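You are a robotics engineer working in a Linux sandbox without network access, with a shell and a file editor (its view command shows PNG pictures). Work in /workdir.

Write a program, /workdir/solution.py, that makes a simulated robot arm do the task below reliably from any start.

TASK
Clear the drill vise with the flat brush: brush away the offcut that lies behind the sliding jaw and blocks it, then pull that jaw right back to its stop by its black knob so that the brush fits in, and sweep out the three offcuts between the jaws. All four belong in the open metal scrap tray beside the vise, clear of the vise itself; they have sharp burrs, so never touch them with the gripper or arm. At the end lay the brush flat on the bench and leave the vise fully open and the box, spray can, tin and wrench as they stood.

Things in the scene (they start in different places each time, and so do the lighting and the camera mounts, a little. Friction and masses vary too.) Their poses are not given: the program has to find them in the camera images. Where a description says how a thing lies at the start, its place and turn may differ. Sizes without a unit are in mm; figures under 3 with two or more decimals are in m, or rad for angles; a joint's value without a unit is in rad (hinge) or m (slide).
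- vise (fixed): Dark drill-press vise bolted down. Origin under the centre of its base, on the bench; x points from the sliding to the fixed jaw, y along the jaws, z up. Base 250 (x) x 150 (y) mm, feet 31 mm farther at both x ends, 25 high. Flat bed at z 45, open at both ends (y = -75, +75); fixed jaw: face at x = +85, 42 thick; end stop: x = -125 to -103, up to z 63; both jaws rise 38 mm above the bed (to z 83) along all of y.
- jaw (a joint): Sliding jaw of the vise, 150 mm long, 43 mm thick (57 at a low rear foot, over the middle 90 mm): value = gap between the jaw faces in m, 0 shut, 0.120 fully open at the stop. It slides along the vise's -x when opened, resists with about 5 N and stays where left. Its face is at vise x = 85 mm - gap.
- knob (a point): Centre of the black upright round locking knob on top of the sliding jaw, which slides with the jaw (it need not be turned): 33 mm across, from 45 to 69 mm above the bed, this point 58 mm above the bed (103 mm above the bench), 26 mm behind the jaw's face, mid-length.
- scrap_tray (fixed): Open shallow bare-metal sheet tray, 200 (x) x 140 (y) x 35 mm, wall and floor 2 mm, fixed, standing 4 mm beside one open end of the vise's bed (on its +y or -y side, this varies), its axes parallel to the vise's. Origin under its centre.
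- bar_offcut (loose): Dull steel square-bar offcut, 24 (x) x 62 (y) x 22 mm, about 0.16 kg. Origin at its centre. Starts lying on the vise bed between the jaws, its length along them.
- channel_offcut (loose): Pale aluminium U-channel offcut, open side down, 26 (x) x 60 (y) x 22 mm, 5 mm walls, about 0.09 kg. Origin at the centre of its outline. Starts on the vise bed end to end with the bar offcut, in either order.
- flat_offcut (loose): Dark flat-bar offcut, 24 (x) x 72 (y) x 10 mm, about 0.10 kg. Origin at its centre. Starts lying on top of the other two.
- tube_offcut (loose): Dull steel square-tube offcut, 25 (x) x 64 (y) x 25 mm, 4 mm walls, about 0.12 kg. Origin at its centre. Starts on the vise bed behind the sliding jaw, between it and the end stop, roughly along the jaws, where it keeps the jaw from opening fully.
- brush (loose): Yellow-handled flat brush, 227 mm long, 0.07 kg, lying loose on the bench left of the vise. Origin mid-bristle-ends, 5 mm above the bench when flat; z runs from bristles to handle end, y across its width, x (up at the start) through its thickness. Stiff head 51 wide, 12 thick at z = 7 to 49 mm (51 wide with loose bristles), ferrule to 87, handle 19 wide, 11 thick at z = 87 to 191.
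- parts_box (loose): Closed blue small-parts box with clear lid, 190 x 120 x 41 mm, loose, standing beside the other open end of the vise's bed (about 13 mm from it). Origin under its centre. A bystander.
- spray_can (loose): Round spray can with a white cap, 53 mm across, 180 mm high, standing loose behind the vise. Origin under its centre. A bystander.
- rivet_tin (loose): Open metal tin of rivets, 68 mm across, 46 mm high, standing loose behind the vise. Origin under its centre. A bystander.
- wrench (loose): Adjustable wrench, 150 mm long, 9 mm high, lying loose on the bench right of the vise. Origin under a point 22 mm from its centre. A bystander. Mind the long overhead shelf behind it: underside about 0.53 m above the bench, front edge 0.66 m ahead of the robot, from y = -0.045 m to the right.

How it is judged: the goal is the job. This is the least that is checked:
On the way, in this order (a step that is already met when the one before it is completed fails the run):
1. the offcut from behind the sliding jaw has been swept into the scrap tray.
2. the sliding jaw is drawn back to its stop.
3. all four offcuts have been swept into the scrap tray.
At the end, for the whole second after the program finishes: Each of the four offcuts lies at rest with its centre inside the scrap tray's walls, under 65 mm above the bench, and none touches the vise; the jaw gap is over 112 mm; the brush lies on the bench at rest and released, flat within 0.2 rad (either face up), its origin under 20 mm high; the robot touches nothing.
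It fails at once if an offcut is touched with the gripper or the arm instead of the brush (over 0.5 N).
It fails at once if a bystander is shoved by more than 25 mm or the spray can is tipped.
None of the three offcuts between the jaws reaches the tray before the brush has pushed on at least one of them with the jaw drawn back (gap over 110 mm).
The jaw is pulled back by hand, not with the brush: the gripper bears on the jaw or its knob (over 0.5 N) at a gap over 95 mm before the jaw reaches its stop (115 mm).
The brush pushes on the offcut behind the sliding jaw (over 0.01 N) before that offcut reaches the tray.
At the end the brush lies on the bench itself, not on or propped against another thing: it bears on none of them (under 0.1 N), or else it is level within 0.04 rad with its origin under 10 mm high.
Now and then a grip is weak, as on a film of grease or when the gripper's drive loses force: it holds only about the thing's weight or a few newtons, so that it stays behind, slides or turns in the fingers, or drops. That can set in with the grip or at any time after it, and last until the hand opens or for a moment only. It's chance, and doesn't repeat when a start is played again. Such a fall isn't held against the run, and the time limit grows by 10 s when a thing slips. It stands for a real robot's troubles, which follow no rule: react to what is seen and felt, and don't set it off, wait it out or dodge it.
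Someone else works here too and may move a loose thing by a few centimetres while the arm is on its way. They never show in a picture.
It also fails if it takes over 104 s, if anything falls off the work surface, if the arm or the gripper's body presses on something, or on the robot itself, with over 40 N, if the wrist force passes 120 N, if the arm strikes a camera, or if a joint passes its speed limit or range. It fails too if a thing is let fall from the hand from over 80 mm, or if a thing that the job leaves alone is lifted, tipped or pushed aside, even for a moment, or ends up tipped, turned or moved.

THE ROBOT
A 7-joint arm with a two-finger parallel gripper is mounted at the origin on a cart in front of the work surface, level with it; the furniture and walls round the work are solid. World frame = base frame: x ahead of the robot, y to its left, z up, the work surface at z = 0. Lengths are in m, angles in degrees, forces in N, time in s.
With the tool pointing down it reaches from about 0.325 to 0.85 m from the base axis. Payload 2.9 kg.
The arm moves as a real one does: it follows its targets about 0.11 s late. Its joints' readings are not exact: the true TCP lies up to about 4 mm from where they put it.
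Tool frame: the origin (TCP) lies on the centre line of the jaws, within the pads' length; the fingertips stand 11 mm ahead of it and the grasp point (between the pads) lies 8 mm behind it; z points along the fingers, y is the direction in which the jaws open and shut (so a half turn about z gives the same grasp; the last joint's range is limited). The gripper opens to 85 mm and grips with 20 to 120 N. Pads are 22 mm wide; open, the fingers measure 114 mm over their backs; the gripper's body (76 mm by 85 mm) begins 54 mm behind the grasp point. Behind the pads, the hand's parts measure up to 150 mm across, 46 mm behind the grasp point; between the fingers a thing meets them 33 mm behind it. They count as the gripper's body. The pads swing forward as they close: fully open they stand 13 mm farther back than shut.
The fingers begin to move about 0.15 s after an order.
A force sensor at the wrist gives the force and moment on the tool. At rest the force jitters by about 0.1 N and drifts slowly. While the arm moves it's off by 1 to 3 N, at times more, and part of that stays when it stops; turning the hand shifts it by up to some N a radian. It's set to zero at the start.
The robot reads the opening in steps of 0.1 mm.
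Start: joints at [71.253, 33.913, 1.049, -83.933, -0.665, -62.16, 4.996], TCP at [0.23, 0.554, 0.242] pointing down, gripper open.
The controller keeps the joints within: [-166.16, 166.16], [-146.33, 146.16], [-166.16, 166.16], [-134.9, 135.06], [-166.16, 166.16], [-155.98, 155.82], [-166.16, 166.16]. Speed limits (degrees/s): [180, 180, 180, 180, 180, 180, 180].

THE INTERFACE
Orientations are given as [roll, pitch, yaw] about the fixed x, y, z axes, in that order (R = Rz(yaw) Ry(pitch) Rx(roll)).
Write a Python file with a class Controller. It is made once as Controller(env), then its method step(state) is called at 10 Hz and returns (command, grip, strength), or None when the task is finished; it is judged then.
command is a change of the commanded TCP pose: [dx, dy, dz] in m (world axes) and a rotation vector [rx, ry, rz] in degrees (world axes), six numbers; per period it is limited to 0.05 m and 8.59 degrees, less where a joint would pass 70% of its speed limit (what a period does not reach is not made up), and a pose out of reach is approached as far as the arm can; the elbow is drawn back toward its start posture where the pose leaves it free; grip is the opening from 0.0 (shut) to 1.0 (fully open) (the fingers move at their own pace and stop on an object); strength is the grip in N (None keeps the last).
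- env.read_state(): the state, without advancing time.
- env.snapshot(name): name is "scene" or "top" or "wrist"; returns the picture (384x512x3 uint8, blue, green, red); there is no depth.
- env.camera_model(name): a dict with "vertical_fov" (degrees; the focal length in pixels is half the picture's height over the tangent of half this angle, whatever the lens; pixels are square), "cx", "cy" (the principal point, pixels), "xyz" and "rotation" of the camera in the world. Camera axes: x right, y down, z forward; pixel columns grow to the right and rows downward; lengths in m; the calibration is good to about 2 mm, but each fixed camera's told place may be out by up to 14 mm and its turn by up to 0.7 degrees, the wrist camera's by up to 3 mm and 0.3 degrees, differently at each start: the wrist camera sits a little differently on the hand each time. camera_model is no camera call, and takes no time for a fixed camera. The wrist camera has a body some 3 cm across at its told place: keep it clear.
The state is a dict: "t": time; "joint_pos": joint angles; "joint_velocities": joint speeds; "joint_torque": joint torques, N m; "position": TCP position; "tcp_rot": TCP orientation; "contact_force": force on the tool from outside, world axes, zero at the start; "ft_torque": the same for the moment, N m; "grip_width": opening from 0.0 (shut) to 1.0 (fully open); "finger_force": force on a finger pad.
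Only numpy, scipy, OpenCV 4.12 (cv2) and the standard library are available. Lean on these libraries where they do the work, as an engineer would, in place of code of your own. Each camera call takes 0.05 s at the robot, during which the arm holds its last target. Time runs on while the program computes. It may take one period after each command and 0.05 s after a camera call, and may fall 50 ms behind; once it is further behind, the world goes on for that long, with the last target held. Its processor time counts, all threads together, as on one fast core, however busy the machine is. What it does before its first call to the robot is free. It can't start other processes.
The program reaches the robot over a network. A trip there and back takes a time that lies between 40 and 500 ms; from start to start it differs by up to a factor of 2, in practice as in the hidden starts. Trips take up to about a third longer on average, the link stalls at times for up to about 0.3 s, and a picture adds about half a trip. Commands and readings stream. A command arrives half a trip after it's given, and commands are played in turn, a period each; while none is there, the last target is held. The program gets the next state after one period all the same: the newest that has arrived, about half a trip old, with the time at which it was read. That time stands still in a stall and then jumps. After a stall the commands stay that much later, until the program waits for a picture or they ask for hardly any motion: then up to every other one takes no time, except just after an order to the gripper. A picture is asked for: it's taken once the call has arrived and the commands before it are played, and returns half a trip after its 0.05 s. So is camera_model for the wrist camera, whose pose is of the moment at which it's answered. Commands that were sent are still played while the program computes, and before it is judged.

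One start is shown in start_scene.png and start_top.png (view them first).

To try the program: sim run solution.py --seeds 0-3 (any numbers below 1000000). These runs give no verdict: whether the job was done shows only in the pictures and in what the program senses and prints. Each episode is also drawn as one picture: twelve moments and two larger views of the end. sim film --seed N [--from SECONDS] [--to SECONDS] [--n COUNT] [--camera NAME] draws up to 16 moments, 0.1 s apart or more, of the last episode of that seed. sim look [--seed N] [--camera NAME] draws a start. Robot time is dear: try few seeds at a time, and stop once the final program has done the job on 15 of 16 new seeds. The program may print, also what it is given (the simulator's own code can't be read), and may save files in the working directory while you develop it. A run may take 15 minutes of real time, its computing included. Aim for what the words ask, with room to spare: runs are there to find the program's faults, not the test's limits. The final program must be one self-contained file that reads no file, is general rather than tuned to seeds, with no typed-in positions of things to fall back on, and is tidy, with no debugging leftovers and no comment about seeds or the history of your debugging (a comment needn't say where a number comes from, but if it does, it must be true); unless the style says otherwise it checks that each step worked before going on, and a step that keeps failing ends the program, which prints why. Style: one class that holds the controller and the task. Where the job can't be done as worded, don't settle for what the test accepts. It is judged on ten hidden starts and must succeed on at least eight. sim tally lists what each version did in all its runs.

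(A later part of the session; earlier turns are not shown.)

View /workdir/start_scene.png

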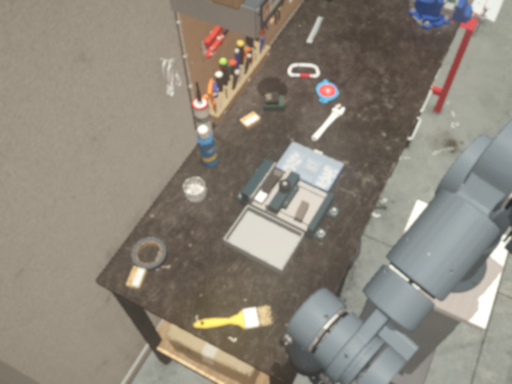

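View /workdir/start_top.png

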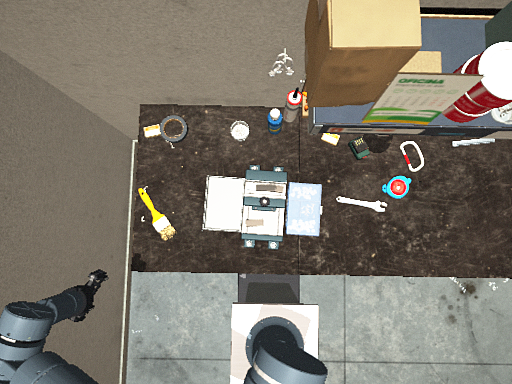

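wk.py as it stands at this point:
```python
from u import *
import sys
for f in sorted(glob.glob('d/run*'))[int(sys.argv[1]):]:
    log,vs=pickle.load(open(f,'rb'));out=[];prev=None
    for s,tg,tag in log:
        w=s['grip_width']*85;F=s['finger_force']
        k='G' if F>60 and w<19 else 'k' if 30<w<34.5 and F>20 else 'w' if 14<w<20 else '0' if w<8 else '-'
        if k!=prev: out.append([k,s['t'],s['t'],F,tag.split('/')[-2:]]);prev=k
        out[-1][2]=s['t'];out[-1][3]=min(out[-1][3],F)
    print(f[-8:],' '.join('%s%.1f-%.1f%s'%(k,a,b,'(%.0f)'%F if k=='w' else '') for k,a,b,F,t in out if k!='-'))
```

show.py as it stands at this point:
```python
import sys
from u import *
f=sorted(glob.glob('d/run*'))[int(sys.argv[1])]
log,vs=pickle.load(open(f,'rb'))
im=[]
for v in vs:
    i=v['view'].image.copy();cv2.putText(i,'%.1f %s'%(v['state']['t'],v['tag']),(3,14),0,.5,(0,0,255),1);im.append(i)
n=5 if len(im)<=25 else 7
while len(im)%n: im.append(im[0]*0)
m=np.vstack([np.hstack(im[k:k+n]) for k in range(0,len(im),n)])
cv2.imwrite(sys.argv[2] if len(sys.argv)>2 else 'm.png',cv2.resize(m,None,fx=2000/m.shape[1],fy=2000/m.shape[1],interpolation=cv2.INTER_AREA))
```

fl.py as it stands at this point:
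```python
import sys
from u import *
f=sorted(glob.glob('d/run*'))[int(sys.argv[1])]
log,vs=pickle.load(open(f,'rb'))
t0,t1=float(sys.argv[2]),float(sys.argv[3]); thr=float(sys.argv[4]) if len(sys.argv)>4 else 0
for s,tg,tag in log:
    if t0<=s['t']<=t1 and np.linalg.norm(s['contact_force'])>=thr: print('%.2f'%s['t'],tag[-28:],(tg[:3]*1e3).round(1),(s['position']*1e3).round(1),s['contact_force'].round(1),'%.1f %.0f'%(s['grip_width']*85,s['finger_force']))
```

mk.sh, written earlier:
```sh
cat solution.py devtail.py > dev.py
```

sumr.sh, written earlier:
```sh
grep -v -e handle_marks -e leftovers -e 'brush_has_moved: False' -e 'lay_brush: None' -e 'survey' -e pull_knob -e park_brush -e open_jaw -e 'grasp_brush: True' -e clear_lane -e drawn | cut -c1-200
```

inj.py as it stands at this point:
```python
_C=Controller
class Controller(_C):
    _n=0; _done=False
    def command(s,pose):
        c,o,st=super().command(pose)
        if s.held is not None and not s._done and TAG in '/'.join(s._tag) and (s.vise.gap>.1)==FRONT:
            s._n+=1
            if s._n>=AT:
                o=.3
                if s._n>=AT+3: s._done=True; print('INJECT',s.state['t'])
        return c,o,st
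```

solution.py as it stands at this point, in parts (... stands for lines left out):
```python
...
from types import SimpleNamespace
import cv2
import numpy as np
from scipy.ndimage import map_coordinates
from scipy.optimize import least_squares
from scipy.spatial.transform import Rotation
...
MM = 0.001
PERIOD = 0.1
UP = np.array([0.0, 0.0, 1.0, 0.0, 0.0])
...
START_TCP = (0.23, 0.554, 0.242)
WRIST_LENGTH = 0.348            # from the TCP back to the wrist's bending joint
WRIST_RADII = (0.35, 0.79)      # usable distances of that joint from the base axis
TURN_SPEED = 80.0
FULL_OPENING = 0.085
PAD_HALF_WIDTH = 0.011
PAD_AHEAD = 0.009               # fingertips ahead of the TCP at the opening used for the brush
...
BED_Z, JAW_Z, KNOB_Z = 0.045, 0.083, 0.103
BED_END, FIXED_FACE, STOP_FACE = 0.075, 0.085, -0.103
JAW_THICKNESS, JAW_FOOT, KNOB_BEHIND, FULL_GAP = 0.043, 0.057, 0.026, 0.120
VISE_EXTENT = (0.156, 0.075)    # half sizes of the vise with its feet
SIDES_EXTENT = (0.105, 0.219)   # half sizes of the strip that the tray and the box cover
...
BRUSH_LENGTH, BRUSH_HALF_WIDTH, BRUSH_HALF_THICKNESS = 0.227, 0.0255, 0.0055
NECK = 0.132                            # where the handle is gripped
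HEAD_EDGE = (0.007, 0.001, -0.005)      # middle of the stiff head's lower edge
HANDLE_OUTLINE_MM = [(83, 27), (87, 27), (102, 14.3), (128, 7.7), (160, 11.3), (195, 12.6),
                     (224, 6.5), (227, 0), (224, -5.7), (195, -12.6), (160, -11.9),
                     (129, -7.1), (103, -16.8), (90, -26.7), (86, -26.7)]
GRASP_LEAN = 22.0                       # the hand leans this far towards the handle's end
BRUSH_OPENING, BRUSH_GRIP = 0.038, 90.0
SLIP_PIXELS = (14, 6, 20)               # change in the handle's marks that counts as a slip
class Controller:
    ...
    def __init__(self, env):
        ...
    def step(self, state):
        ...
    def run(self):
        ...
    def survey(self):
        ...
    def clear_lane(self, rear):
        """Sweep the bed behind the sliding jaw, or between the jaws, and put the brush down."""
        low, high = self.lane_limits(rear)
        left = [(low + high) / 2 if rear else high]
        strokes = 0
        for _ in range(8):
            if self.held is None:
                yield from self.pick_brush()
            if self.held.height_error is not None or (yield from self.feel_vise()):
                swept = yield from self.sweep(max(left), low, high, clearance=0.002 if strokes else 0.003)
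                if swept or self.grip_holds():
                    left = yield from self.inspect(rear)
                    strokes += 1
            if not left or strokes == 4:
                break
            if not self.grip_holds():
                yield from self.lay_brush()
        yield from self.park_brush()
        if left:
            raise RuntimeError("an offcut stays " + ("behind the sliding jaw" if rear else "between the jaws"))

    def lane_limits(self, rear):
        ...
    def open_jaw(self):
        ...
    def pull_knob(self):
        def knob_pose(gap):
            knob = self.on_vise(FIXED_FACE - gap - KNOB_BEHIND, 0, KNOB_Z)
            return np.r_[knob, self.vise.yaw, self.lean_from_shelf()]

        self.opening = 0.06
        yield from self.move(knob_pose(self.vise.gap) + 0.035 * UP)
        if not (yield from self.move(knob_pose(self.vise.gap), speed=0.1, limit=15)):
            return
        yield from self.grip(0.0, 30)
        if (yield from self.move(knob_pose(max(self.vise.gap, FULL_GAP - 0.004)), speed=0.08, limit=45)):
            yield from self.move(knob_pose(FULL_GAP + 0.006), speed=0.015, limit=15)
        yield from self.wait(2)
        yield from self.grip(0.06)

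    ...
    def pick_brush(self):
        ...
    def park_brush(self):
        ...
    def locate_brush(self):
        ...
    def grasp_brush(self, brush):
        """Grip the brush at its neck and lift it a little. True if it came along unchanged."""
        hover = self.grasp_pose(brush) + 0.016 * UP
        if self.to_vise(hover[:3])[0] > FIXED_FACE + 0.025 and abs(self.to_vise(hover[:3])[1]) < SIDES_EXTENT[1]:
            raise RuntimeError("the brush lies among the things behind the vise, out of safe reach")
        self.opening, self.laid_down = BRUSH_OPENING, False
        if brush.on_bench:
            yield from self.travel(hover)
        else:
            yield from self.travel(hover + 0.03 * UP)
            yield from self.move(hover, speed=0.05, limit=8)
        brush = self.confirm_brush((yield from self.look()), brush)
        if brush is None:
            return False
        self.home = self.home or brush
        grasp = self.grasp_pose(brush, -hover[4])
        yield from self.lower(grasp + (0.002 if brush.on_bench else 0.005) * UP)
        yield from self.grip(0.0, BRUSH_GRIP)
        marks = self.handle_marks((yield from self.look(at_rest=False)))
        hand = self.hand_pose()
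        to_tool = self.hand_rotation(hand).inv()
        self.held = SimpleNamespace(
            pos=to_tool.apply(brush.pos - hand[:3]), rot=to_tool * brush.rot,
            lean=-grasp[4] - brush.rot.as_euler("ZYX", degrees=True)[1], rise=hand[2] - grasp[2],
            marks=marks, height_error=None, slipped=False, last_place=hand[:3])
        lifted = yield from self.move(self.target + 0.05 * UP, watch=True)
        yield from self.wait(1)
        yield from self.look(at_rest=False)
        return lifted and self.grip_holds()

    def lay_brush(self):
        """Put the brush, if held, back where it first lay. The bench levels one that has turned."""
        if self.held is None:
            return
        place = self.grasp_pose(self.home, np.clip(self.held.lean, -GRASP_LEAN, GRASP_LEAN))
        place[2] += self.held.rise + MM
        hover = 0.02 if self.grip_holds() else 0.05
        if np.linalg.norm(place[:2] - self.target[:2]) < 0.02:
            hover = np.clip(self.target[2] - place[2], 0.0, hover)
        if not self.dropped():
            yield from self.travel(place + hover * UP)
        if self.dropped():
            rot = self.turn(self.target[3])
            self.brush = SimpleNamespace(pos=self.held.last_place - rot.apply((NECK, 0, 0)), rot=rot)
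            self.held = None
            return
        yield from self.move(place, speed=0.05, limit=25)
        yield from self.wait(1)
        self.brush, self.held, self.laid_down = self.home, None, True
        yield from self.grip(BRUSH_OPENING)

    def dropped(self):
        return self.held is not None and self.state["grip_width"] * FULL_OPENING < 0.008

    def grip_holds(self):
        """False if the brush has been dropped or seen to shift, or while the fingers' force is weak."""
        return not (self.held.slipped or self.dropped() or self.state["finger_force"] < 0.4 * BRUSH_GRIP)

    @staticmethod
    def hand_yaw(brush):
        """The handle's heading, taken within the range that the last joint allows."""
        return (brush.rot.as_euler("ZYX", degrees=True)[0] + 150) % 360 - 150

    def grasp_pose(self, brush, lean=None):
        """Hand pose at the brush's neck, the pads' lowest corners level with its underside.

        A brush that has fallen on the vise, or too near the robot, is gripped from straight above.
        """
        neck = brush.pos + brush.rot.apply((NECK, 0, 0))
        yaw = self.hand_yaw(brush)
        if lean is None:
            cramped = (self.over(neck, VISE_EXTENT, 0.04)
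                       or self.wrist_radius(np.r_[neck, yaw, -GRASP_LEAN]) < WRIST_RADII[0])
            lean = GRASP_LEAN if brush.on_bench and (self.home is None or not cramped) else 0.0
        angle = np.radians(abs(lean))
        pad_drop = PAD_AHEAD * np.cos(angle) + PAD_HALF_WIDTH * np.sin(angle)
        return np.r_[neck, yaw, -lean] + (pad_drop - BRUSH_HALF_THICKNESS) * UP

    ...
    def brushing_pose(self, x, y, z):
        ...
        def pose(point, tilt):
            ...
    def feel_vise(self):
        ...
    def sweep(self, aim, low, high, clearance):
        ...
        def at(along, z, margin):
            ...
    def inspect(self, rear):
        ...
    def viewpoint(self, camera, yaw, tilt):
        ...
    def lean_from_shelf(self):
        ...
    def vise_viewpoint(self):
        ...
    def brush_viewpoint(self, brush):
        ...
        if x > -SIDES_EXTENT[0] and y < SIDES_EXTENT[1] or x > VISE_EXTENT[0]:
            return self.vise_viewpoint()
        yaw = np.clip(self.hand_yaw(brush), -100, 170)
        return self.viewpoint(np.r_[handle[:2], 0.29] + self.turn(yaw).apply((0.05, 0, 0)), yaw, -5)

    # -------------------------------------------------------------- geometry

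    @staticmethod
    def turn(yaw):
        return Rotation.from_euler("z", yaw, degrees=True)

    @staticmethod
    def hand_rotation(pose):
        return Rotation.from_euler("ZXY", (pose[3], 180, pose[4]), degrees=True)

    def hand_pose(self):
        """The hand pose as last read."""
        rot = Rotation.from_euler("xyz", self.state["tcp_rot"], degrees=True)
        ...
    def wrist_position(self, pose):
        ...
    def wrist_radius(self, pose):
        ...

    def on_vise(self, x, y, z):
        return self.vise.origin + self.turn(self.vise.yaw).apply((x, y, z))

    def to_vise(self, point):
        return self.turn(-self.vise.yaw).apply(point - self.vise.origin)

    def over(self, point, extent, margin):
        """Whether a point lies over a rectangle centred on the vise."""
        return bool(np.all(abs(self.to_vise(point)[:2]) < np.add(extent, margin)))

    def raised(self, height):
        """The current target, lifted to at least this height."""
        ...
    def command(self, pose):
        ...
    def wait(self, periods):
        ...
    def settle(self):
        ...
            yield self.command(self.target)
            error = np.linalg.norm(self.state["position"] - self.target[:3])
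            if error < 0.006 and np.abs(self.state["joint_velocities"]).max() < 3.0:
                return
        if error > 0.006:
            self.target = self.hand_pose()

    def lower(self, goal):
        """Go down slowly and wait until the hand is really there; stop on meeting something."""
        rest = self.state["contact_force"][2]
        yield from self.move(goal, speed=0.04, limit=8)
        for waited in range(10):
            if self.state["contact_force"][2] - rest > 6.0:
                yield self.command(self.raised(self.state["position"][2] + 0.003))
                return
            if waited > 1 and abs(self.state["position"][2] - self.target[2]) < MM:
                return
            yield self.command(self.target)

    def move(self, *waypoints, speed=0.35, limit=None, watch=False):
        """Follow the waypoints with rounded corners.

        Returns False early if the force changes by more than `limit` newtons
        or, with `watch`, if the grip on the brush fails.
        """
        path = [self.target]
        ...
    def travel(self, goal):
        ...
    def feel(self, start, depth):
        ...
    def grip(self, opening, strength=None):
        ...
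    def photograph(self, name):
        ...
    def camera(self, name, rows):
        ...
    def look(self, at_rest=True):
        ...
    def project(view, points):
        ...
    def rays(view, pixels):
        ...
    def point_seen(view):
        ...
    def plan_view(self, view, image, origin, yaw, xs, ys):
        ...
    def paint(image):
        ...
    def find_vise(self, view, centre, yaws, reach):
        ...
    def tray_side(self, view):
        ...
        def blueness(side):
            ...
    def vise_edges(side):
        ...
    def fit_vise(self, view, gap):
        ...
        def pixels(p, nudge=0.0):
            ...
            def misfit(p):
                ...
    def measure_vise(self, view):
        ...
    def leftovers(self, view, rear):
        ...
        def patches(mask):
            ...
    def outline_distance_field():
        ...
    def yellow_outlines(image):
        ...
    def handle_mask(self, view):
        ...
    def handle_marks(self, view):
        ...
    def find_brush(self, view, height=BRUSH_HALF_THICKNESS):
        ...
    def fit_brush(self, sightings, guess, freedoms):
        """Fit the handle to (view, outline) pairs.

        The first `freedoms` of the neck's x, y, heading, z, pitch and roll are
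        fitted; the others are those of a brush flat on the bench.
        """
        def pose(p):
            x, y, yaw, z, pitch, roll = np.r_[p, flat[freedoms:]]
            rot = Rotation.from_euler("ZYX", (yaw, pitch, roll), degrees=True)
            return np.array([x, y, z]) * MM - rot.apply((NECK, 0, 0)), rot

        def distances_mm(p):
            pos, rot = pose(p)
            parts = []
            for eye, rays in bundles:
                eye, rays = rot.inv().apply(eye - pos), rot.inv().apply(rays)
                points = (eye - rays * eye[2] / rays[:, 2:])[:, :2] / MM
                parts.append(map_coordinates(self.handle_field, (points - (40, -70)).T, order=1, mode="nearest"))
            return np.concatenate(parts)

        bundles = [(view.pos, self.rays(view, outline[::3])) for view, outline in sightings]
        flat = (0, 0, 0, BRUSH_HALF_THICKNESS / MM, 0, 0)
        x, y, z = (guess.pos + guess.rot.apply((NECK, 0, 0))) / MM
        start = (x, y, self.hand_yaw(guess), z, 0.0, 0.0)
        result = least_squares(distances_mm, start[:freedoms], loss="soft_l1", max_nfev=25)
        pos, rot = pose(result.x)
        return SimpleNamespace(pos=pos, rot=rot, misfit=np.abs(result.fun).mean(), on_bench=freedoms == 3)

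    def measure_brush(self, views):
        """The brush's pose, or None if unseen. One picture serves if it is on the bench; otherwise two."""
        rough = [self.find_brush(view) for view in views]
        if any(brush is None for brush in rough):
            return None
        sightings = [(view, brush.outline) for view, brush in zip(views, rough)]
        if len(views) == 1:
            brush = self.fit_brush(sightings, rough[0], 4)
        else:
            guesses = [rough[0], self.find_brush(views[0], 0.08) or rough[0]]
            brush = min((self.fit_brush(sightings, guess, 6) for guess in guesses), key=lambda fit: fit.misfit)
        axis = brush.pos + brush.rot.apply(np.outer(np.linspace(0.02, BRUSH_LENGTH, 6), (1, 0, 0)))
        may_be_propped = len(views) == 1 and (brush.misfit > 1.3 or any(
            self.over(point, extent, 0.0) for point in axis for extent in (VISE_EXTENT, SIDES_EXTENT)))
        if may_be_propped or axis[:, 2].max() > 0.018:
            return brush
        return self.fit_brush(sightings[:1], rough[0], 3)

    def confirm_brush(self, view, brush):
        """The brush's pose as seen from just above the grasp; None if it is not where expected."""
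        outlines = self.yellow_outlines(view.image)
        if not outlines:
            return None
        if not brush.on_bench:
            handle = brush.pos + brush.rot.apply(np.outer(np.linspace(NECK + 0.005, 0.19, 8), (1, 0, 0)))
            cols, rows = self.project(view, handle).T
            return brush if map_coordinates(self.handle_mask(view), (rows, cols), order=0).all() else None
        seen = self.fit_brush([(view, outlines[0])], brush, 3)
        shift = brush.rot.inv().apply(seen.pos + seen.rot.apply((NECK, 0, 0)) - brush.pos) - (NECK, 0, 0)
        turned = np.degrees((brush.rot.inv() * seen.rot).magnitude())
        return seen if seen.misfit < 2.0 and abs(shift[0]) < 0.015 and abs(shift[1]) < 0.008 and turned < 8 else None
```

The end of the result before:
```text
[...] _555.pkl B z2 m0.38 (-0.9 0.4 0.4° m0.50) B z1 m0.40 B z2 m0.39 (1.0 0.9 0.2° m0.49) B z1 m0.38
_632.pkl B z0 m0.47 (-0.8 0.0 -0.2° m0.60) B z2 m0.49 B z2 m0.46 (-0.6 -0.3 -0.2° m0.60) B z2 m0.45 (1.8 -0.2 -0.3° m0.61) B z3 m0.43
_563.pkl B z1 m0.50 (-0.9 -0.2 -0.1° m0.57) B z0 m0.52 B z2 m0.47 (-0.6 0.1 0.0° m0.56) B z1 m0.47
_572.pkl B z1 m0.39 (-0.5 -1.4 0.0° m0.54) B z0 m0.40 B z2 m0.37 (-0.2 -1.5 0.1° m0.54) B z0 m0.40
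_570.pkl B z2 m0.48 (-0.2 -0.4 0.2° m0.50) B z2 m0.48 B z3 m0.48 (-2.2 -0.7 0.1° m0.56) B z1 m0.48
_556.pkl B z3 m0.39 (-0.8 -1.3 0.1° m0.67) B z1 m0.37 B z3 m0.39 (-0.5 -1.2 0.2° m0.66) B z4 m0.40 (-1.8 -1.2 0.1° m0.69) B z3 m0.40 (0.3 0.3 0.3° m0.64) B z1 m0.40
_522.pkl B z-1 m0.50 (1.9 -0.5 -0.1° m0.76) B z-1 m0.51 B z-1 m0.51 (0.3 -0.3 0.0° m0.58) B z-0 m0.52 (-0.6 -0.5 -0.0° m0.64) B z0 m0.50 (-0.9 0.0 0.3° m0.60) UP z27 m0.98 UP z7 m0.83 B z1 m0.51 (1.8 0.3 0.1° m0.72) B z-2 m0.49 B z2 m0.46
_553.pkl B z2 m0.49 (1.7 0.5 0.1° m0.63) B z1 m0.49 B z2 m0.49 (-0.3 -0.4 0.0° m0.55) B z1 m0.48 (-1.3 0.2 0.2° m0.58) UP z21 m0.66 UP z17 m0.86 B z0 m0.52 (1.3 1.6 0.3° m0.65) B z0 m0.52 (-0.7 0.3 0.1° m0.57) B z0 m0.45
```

```bash
cd /workdir; python3 - <<'E'
s=open('solution.py').read()
a='''            lean = GRASP_LEAN if brush.on_bench and (self.home is None or not cramped) else 0.0
'''
assert a in s
s=s.replace(a,'''            at_home = self.home is None or np.linalg.norm(brush.pos - self.home.pos) < 0.06
            lean = GRASP_LEAN if brush.on_bench and (at_home or not cramped) else 0.0
''')
open('solution.py','w').write(s)
s=open('inj.py').read()
s=s.replace("if s.held is not None and not s._done and TAG in '/'.join(s._tag) and (s.vise.gap>.1)==FRONT:","if not s._done and (s._n>=AT or s.held is not None and TAG in '/'.join(s._tag) and (s.vise.gap>.1)==FRONT):")
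open('inj.py','w').write(s)
E
sed -i "s/'brush_has_moved: False'/'confirm_brush: pos'/" sumr.sh
sh mk.sh; mki(){ (cat dev.py inj.py; echo "TAG,FRONT,AT='$2',$3,$4") > $1; }; mki i1.py inspect False 5; mki i2.py sweep True 33; mki i3.py feel_vise True 8
(sim run i1.py --seeds 6;  sim run i2.py --seeds 7; sim run i3.py --seeds 8) | sh sumr.sh; python3 wk.py -3
```

```text
seed 6: ran (104.67 s, 0.21 s of it while the program computed)
  peaks (forces smoothed over 0.04 s; joint_speed as a share of its limit): {'wrist_N': 62.91, 'joint_speed': 0.51}
  printed:
      4.3-  4.3  measure_vise: origin=[0.5005 0.1249 0.    ] yaw=-3.4638 gap=0.0489 side=-1.0
      6.5-  6.5   measure_brush: pos=[0.3556 0.4479 0.0055] rot=[-15.3   0.    0. ] misfit=0.4328 on_bench=1.0
      4.3- 10.7  pick_brush: (None, 15.8)
     10.7- 14.9  feel_vise: (False, None)
     18.8- 23.2  pick_brush: (None, 15.5)
     23.2- 28.9  feel_vise: (True, np.float64(-0.0033339108701810893))
     28.9- 34.2  sweep: True
    INJECT 34.9083
     34.2- 36.0  inspect: [np.float64(-0.07527272727272727), np.float64(-0.0805776397515528)]
     39.5- 39.5   measure_brush: pos=[0.4327 0.1632 0.0414] rot=[-101.3    0.     0. ] misfit=0.8133 on_bench=0.0
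     40.8- 40.8   measure_brush: pos=[0.4386 0.1652 0.0607] rot=[-101.9    2.1   12.3] misfit=0.8634 on_bench=0.0
     36.0- 54.9  pick_brush: (None, 15.5)
     54.9- 60.2  feel_vise: (True, np.float64(-0.0010017667869025026))
     60.2- 65.6  sweep: True
     65.6- 67.3  inspect: []
     72.0- 72.0   measure_brush: pos=[0.3533 0.4515 0.0055] rot=[-15.8   0.    0. ] misfit=0.4511 on_bench=1.0
     74.3- 74.3  measure_vise: origin=[0.4988 0.1249 0.    ] yaw=-3.3135 gap=0.0488 side=-1.0
     80.4- 80.4  measure_vise: origin=[0.5003 0.1261 0.    ] yaw=-3.5073 gap=0.1198 side=-1.0
     80.4- 85.6  pick_brush: (None, 15.7)
     85.6- 91.1  feel_vise: (True, np.float64(-0.002902291422985065))
     91.1- 96.5  sweep: True
     96.5- 98.3  inspect: []
    103.3-103.3   measure_brush: pos=[0.3554 0.4522 0.0055] rot=[-16.5   0.    0. ] misfit=0.4567 on_bench=1.0
    Done: the bed is clear, the vise is open and the brush lies on the bench.
1 run
seed 7: ran (100.59 s, 0.22 s of it while the program computed)
  peaks (forces smoothed over 0.04 s; joint_speed as a share of its limit): {'wrist_N': 30.3, 'joint_speed': 0.6}
  printed:
      3.8-  3.8  measure_vise: origin=[0.5819 0.1271 0.    ] yaw=-7.7668 gap=0.0421 side=-1.0
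      5.9-  5.9   measure_brush: pos=[0.335  0.3426 0.0055] rot=[44.5  0.   0. ] misfit=0.6177 on_bench=1.0
      3.8- 10.1  pick_brush: (None, 15.5)
     10.1- 16.6  feel_vise: (True, np.float64(-0.0024411068572964822))
     16.6- 21.9  sweep: True
     21.9- 23.7  inspect: []
     28.9- 28.9   measure_brush: pos=[0.3324 0.3451 0.0055] rot=[43.3  0.   0. ] misfit=0.5599 on_bench=1.0
     31.2- 31.2  measure_vise: origin=[0.582  0.1263 0.    ] yaw=-7.636 gap=0.0419 side=-1.0
     37.5- 37.5  measure_vise: origin=[0.5827 0.1279 0.    ] yaw=-7.673 gap=0.1193 side=-1.0
     37.5- 42.5  pick_brush: (None, 15.5)
     42.5- 49.0  feel_vise: (True, np.float64(-0.002263485292570311))
    INJECT 52.5083
     50.4- 52.6   move: False
     49.0- 53.6  sweep: False
     57.1- 57.1   measure_brush: pos=[ 0.5917  0.1104 -0.0405] rot=[-104.9    0.     0. ] misfit=0.6308 on_bench=0.0
     58.6- 58.6   measure_brush: pos=[0.5832 0.1252 0.051 ] rot=[-103.    14.5   -8.7] misfit=1.2224 on_bench=0.0
     53.6- 73.8  pick_brush: (None, 15.8)
     73.8- 74.2   move: False
     73.8- 74.4  feel_vise: (False, None)
     76.6- 80.4  pick_brush: (None, 15.5)
     80.4- 86.8  feel_vise: (True, np.float64(-0.0030709757999392295))
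     86.8- 92.2  sweep: True
     92.2- 94.0  inspect: []
     99.2- 99.2   measure_brush: pos=[0.3332 0.3457 0.0055] rot=[43.4  0.   0. ] misfit=0.5805 on_bench=1.0
    Done: the bed is clear, the vise is open and the brush lies on the bench.
1 run
seed 8: stopped at 50.63 s: the force at the wrist passed 120 N (50.63 s, 0.23 s of it while the program computed)
  peaks (forces smoothed over 0.04 s; joint_speed as a share of its limit): {'wrist_N': 120.06, 'joint_speed': 0.42}; upsets: ['brush was moved 16 mm at 5.7 s']
  printed:
      4.2-  4.2  measure_vise: origin=[0.503  0.0491 0.    ] yaw=8.0837 gap=0.0482 side=1.0
      6.3-  6.3   measure_brush: pos=[0.3785 0.3115 0.0055] rot=[43.4  0.   0. ] misfit=0.5329 on_bench=1.0
      4.2- 10.5  pick_brush: (None, 15.5)
     10.5- 16.7  feel_vise: (True, np.float64(-0.002846942519564688))
     16.7- 22.0  sweep: True
     22.0- 23.8  inspect: []
     29.1- 29.1   measure_brush: pos=[0.3753 0.314  0.0055] rot=[42.5  0.   0. ] misfit=0.4931 on_bench=1.0
     31.5- 31.5  measure_vise: origin=[0.5027 0.0486 0.    ] yaw=7.8858 gap=0.048 side=1.0
     37.4- 37.4  measure_vise: origin=[0.5043 0.0498 0.    ] yaw=8.0369 gap=0.1195 side=1.0
     37.4- 42.8  pick_brush: (None, 15.5)
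    INJECT 43.7667
     42.8- 44.0   move: False
     42.8- 44.3  feel_vise: (False, None)
     48.4- 48.4   measure_brush: pos=[0.3527 0.2812 0.0055] rot=[5.6 0.  0. ] misfit=0.529 on_bench=1.0
1 run
_553.pkl w8.4-8.4(35) G8.5-25.0 w25.1-25.1(18) k30.9-33.3 w40.0-40.0(9) G40.1-40.2 w40.5-41.6(26) G46.3-49.2 w49.2-49.2(0) w49.8-49.8(0) 049.9-52.4 w52.5-52.5(0) w60.5-60.5(32) G60.6-64.5 w64.6-64.6(2) G69.2-70.7 071.1-71.9 w72.0-72.0(0) G75.5-92.6
_500.pkl G9.2-18.6 w18.7-18.7(1) w21.6-21.6(34) G21.7-34.9 w35.4-35.4(0) 035.5-36.2 w36.4-36.4(0) w45.5-45.5(26) G45.6-50.4 G53.5-70.3 k76.2-78.6 w84.1-84.1(35) G84.2-101.4
_582.pkl G8.8-27.4 k33.2-35.7 G41.1-52.5 w53.0-53.0(0) 053.1-53.9 w54.1-54.1(0) G63.6-69.1 G72.5-74.1 w74.2-74.2(6) G74.5-76.4 G79.0-97.7
```

```bash
cd /workdir; sim film --seed 8 --from 48.4 --to 50.6 --n 12 --camera wrist;  python3 show.py -2; python3 fl.py -2 0 105 22 | cut -c1-130
```

View /workdir/m.png

```text
picture: /workdir/pics/part_3_8.png
50.16 ne/pick_brush/lay_brush/grip [480.3 414.   13.9] [480.2 413.2  18.8] [-13.   -3.8  47.5] 14.5 95
50.27 ne/pick_brush/lay_brush/grip [480.3 414.   13.9] [480.6 413.4  18.7] [-14.8  -4.8  58. ] 14.5 97
50.37 ne/pick_brush/lay_brush/grip [480.3 414.   13.9] [481.1 413.6  18.7] [-13.1  -4.7  51.9] 14.5 96
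76.83 open_jaw/pull_knob/move [467.9 126.7 103. ] [502.7 124.4 102.6] [ 8.4  4.9 33.3] 31.8 38
76.92 open_jaw/pull_knob/move [460.5 127.1 103. ] [495.5 124.8 102.6] [ 7.3  4.1 29.3] 31.8 38
77.01 open_jaw/pull_knob/move [453.  127.5 103. ] [488.3 125.2 102.6] [ 7.1  3.7 27.6] 31.8 38
77.12 open_jaw/pull_knob/move [445.6 128.  103. ] [479.6 125.7 102.6] [ 6.8  3.9 27.7] 31.8 38
77.22 open_jaw/pull_knob/move [441.9 128.2 103. ] [472.7 126.  102.6] [ 7.5  2.9 27.1] 31.8 38
77.33 open_jaw/pull_knob/move [441.1 128.2 103. ] [465.  126.5 102.6] [ 6.8  4.  26.6] 31.8 38
77.42 open_jaw/pull_knob/move [439.7 128.3 103. ] [457.8 126.9 102.6] [ 7.2  3.1 27.2] 31.8 38
77.50 open_jaw/pull_knob/move [438.3 128.4 103. ] [452.3 127.2 102.6] [ 5.8  3.4 25.3] 31.8 38
77.62 open_jaw/pull_knob/move [436.9 128.5 103. ] [447.1 127.5 102.6] [ 5.1  3.1 23.5] 31.8 37
77.72 open_jaw/pull_knob/move [435.4 128.6 103. ] [446.4 127.5 102.6] [ 6.4  3.2 25.6] 31.8 38
77.83 open_jaw/pull_knob/move [434.  128.6 103. ] [445.4 127.6 102.6] [ 6.5  3.5 27.6] 31.8 38
77.92 open_jaw/pull_knob/move [432.6 128.7 103. ] [443.9 127.6 102.6] [ 6.1  3.1 27.5] 31.8 38
78.03 open_jaw/pull_knob/move [431.9 128.8 103. ] [442.5 127.7 102.6] [ 6.1  3.  27.1] 31.8 38
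78.12 open_jaw/pull_knob [431.9 128.8 103. ] [441.  127.8 102.6] [ 6.1  2.9 26.9] 31.8 38
78.22 open_jaw/pull_knob [431.9 128.8 103. ] [439.6 127.9 102.6] [ 6.3  2.9 27.1] 31.8 38
78.32 open_jaw/pull_knob/grip [431.9 128.8 103. ] [439.4 127.9 102.7] [10.5  1.6 21. ] 31.8 37
```

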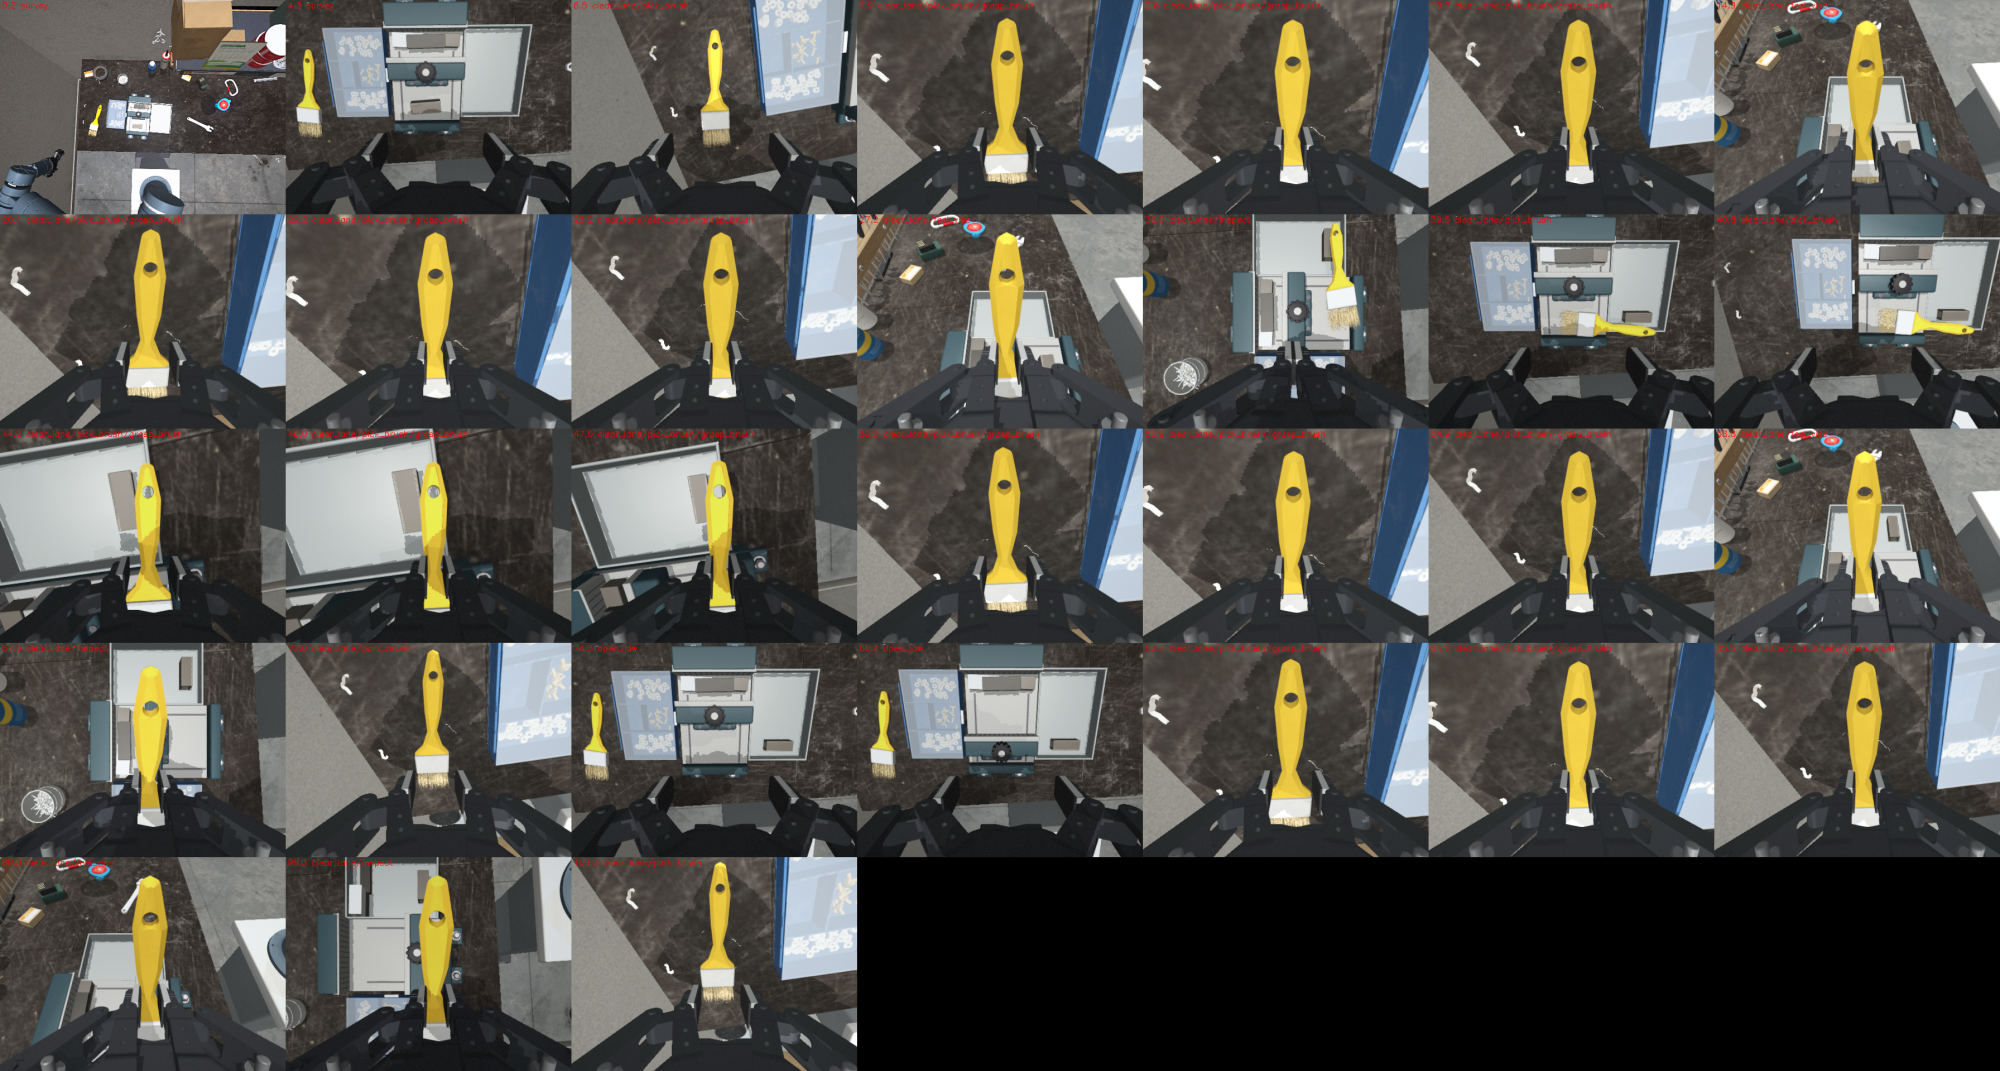

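View /workdir/pics/part_3_8.png

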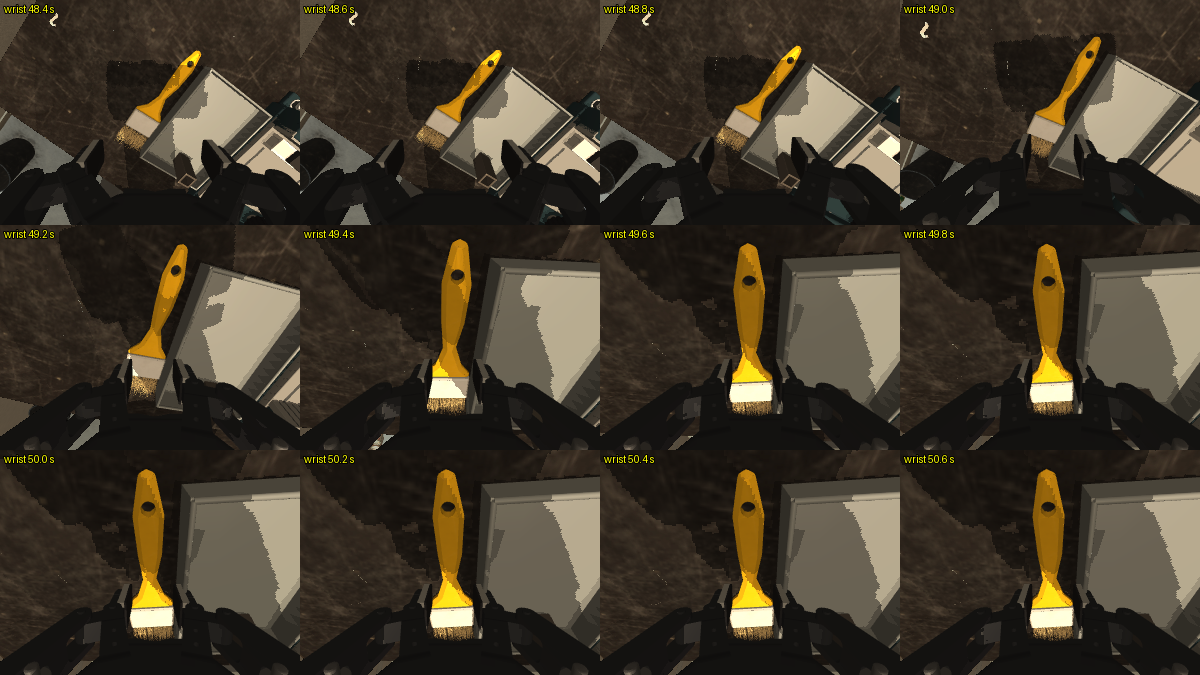

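```bash
cd /workdir; python3 - <<'E'
s=open('solution.py').read()
def rep(a,b):
    global s
    assert s.count(a)==1,a
    s=s.replace(a,b)
def between(a,b,new):
    global s
    i=s.index(a);j=s.index(b,i);s=s[:i]+new+s[j:]
between("        hover = self.grasp_pose(brush) + 0.016","        yield from self.grip(0.0, BRUSH_GRIP)",'''        x, y, _ = self.to_vise(self.neck(brush))
        if x > FIXED_FACE + 0.025 and abs(y) < SIDES_EXTENT[1]:
            raise RuntimeError("the brush lies among the things behind the vise, out of safe reach")
        self.opening, self.laid_down = BRUSH_OPENING, False
        lack, away = self.lack_of_room(brush)
        sidestep = np.r_[away * np.clip(lack - 0.008, 0.0, 0.0065), 0, 0]
        hover = self.grasp_pose(brush) + sidestep + 0.016 * UP
        if brush.on_bench and lack == 0:
            yield from self.travel(hover)
        else:
            yield from self.travel(hover + 0.035 * UP)
            yield from self.wait(3)
            if not (yield from self.lower(hover)):
                return False
        brush = self.confirm_brush((yield from self.look()), brush)
        if brush is None:
            return False
        if self.home is None:
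            self.home = SimpleNamespace(pos=brush.pos + 1.5 * lack * away, rot=brush.rot, on_bench=True)
        grasp = self.grasp_pose(brush, -hover[4])
        yield from self.lower(grasp + sidestep + (0.002 if brush.on_bench else 0.005) * UP)
''')
rep('''            pos=to_tool.apply(brush.pos - hand[:3]), rot=to_tool * brush.rot,
            lean=-grasp[4] - brush.rot.as_euler("ZYX", degrees=True)[1], rise=hand[2] - grasp[2],
''','''            pos=to_tool.apply(brush.pos + sidestep[:3] - hand[:3]), rot=to_tool * brush.rot,
            lean=-grasp[4] - brush.rot.as_euler("ZYX", degrees=True)[1],
            release_height=hand[2] - grasp[2] + (0.001 if brush.on_bench else 0.008),
''')
rep("place[2] += self.held.rise + MM","place[2] += self.held.release_height")
rep('''        neck = brush.pos + brush.rot.apply((NECK, 0, 0))
        yaw = self.hand_yaw(brush)
''','''        neck, yaw = self.neck(brush), self.hand_yaw(brush)
''')
rep("x, y, z = (guess.pos + guess.rot.apply((NECK, 0, 0))) / MM","x, y, z = self.neck(guess) / MM")
rep("brush.rot.inv().apply(seen.pos + seen.rot.apply((NECK, 0, 0)) - brush.pos) - (NECK, 0, 0)","brush.rot.inv().apply(self.neck(seen) - self.neck(brush))")
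rep('''    @staticmethod
    def hand_yaw''','''    @staticmethod
    def neck(brush):
        return brush.pos + brush.rot.apply((NECK, 0, 0))

    @staticmethod
    def hand_yaw''')
rep('''    def grasp_pose(''','''    def lack_of_room(self, brush):
        """How much room a finger lacks between a brush on the bench and the vise, tray or box.

        Also returns the level direction, across the handle, that leads away from them.
        """
        wanted = 0.045
        for distance in np.arange(0.01, wanted, 0.002) if brush.on_bench else ():
            for side in (1, -1):
                beside = self.neck(brush) + brush.rot.apply([(along, side * distance, 0) for along in (-0.015, 0.025)])
                if any(self.over(point, SIDES_EXTENT) or self.over(point, VISE_EXTENT) for point in beside):
                    return wanted - distance, brush.rot.apply((0, -side, 0))
        return 0.0, np.zeros(3)

    def grasp_pose(''')
rep("def over(self, point, extent, margin):","def over(self, point, extent, margin=0.0):")
rep("self.over(point, extent, 0.0)","self.over(point, extent)")
between("    def lower(","    def move(",'''    def lower(self, goal):
        """Go down slowly and wait until the hand is really there. False if it met something."""
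        rest = self.state["contact_force"][2]
        free = yield from self.move(goal, speed=0.035, limit=6)
        for waited in range(10):
            if not free or self.state["contact_force"][2] - rest > 6.0:
                yield self.command(self.raised(self.state["position"][2] + 0.003))
                return False
            if waited > 1 and abs(self.state["position"][2] - self.target[2]) < MM:
                break
            yield self.command(self.target)
        return True

''')
rep('''                    strokes += 1
''','''                    strokes += 1
                if swept and left and self.dropped():
                    # What was seen on the bed may only be the fallen brush.
                    yield from self.park_brush()
                    left = yield from self.inspect(rear)
                    if not left:
                        return
''')
rep('''            if not self.grip_holds():
                yield from self.lay_brush()
        yield from self.park''','''            if self.held is not None and not self.grip_holds():
                yield from self.lay_brush()
        yield from self.park''')
rep('''        if (yield from self.move(knob_pose(max(self.vise.gap, FULL_GAP - 0.004)), speed=0.08, limit=45)):
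            yield from self.move(knob_pose(FULL_GAP + 0.006), speed=0.015, limit=15)
''','''        ease = 0.002 * UP       # the arm would otherwise bear down on the knob as it draws in
        if (yield from self.move(knob_pose(max(self.vise.gap, FULL_GAP - 0.004)) + ease, speed=0.08, limit=45)):
            yield from self.move(knob_pose(FULL_GAP + 0.006) + ease, speed=0.015, limit=15)
''')
open('solution.py','w').write(s)
E
sh mk.sh; mki(){ (cat dev.py inj.py; echo "TAG,FRONT,AT='$2',$3,$4") > $1; }; mki i3.py feel_vise True 8
(sim run i3.py --seeds 8; sim run dev.py --seeds 29,52) | sh sumr.sh; python3 wk.py -3
```

```text
seed 8: ran (82.63 s, 0.23 s of it while the program computed)
  peaks (forces smoothed over 0.04 s; joint_speed as a share of its limit): {'wrist_N': 30.1, 'joint_speed': 0.47}; upsets: ['brush was moved 16 mm at 5.9 s']
  printed:
      4.3-  4.3  measure_vise: origin=[0.5032 0.0493 0.    ] yaw=7.9892 gap=0.0482 side=1.0
      6.5-  6.5   measure_brush: pos=[0.3785 0.3115 0.0055] rot=[43.4  0.   0. ] misfit=0.5014 on_bench=1.0
      9.9- 10.4    move: False
      6.5- 10.7   grasp_brush: False
      4.3- 16.9  pick_brush: (None, 15.7)
     16.9- 23.0  feel_vise: (True, np.float64(-0.0031219384486719792))
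     23.0- 28.4  sweep: True
     28.4- 30.1  inspect: []
     35.1- 35.1   measure_brush: pos=[0.3763 0.3152 0.0055] rot=[42.3  0.   0. ] misfit=0.4886 on_bench=1.0
     37.4- 37.4  measure_vise: origin=[0.5029 0.0488 0.    ] yaw=7.9186 gap=0.048 side=1.0
     43.4- 43.4  measure_vise: origin=[0.5039 0.0494 0.    ] yaw=8.0095 gap=0.1197 side=1.0
     43.4- 48.9  pick_brush: (None, 15.5)
    INJECT 49.8583
     48.9- 50.0   move: False
     48.9- 50.3  feel_vise: (False, None)
     55.1- 55.1   measure_brush: pos=[ 0.354   0.2925 -0.009 ] rot=[5.4 0.  0. ] misfit=2.0292 on_bench=0.0
     56.4- 56.4   measure_brush: pos=[0.3561 0.2843 0.0055] rot=[5. 0. 0.] misfit=2.2288 on_bench=1.0
     58.0- 58.0   measure_brush: pos=[0.3539 0.2834 0.0055] rot=[4.8 0.  0. ] misfit=0.5936 on_bench=1.0
     51.9- 63.6  pick_brush: (None, 15.8)
     63.6- 69.2  feel_vise: (True, np.float64(-0.001948179375213327))
     69.2- 74.6  sweep: True
     74.6- 76.3  inspect: []
     81.2- 81.2   measure_brush: pos=[0.3738 0.3144 0.0055] rot=[41.8  0.   0. ] misfit=0.4826 on_bench=1.0
    Done: the bed is clear, the vise is open and the brush lies on the bench.
1 run
seed 29: ran (59.11 s, 0.25 s of it while the program computed)
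  peaks (forces smoothed over 0.04 s; joint_speed as a share of its limit): {'wrist_N': 43.29, 'joint_speed': 0.43}
  printed:
      3.3-  3.3  measure_vise: origin=[0.5687 0.1642 0.    ] yaw=-6.6921 gap=0.0404 side=1.0
      5.2-  5.2   measure_brush: pos=[0.4061 0.3871 0.0055] rot=[26.9  0.   0. ] misfit=0.5706 on_bench=1.0
      3.3-  9.6  pick_brush: (None, 15.7)
      9.6- 15.8  feel_vise: (True, np.float64(-0.004429204843793749))
     15.8- 21.1  sweep: True
     21.1- 22.4  inspect: []
     27.2- 27.2   measure_brush: pos=[0.4059 0.3886 0.0055] rot=[26.1  0.   0. ] misfit=0.4704 on_bench=1.0
     29.3- 29.3  measure_vise: origin=[0.5687 0.1635 0.    ] yaw=-6.6962 gap=0.0403 side=1.0
     32.4- 33.2   move: False
     35.2- 35.2  measure_vise: origin=[0.569  0.1634 0.    ] yaw=-6.5272 gap=0.1194 side=1.0
     35.2- 40.0  pick_brush: (None, 15.8)
     40.0- 46.3  feel_vise: (True, np.float64(-0.005453755207483507))
     46.3- 51.7  sweep: True
     51.7- 53.1  inspect: []
     57.8- 57.8   measure_brush: pos=[0.4069 0.3903 0.0055] rot=[25.6  0.   0. ] misfit=0.489 on_bench=1.0
    Done: the bed is clear, the vise is open and the brush lies on the bench.
seed 52: ran (73.68 s, 0.26 s of it while the program computed)
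  peaks (forces smoothed over 0.04 s; joint_speed as a share of its limit): {'wrist_N': 26.98, 'joint_speed': 0.5}
  printed:
      3.7-  3.7  measure_vise: origin=[0.4893 0.0921 0.    ] yaw=-14.3238 gap=0.0449 side=1.0
      5.8-  5.8   measure_brush: pos=[0.3916 0.415  0.0055] rot=[1.8 0.  0. ] misfit=0.5286 on_bench=1.0
      3.7- 10.3  pick_brush: (None, 15.7)
     10.3- 16.3  feel_vise: (True, np.float64(-0.003211918428349808))
     16.3- 21.6  sweep: True
     21.6- 23.2  inspect: []
     28.0- 28.0   measure_brush: pos=[0.3916 0.4182 0.0055] rot=[1.2 0.  0. ] misfit=0.3992 on_bench=1.0
     30.4- 30.4  measure_vise: origin=[0.4896 0.0909 0.    ] yaw=-14.3967 gap=0.0448 side=1.0
     33.4- 33.9   move: False
     36.3- 36.3  measure_vise: origin=[0.4895 0.0914 0.    ] yaw=-14.2761 gap=0.1195 side=1.0
     36.3- 41.5  pick_brush: (None, 15.8)
     41.5- 45.8  feel_vise: (False, None)
     50.0- 54.1  pick_brush: (None, 15.5)
     54.1- 60.1  feel_vise: (True, np.float64(-0.003533520317256511))
     60.1- 65.6  sweep: True
     65.6- 67.4  inspect: []
     72.3- 72.3   measure_brush: pos=[0.391  0.4194 0.0055] rot=[0.7 0.  0. ] misfit=0.439 on_bench=1.0
    Done: the bed is clear, the vise is open and the brush lies on the bench.
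2 run
_503.pkl G9.5-10.2 w10.4-10.4(25) G10.4-12.7 w12.8-12.8(0) w15.4-15.4(34) G15.5-33.6 k39.2-41.6 G47.4-49.9 050.8-52.8 G62.3-79.8
_568.pkl w8.2-8.2(7) G8.3-25.9 w26.0-26.0(0) k31.2-33.6 w38.7-38.7(35) G38.8-56.5
_489.pkl w8.7-8.7(10) G8.9-26.5 k32.3-34.4 G40.1-49.8 G52.7-70.8
```

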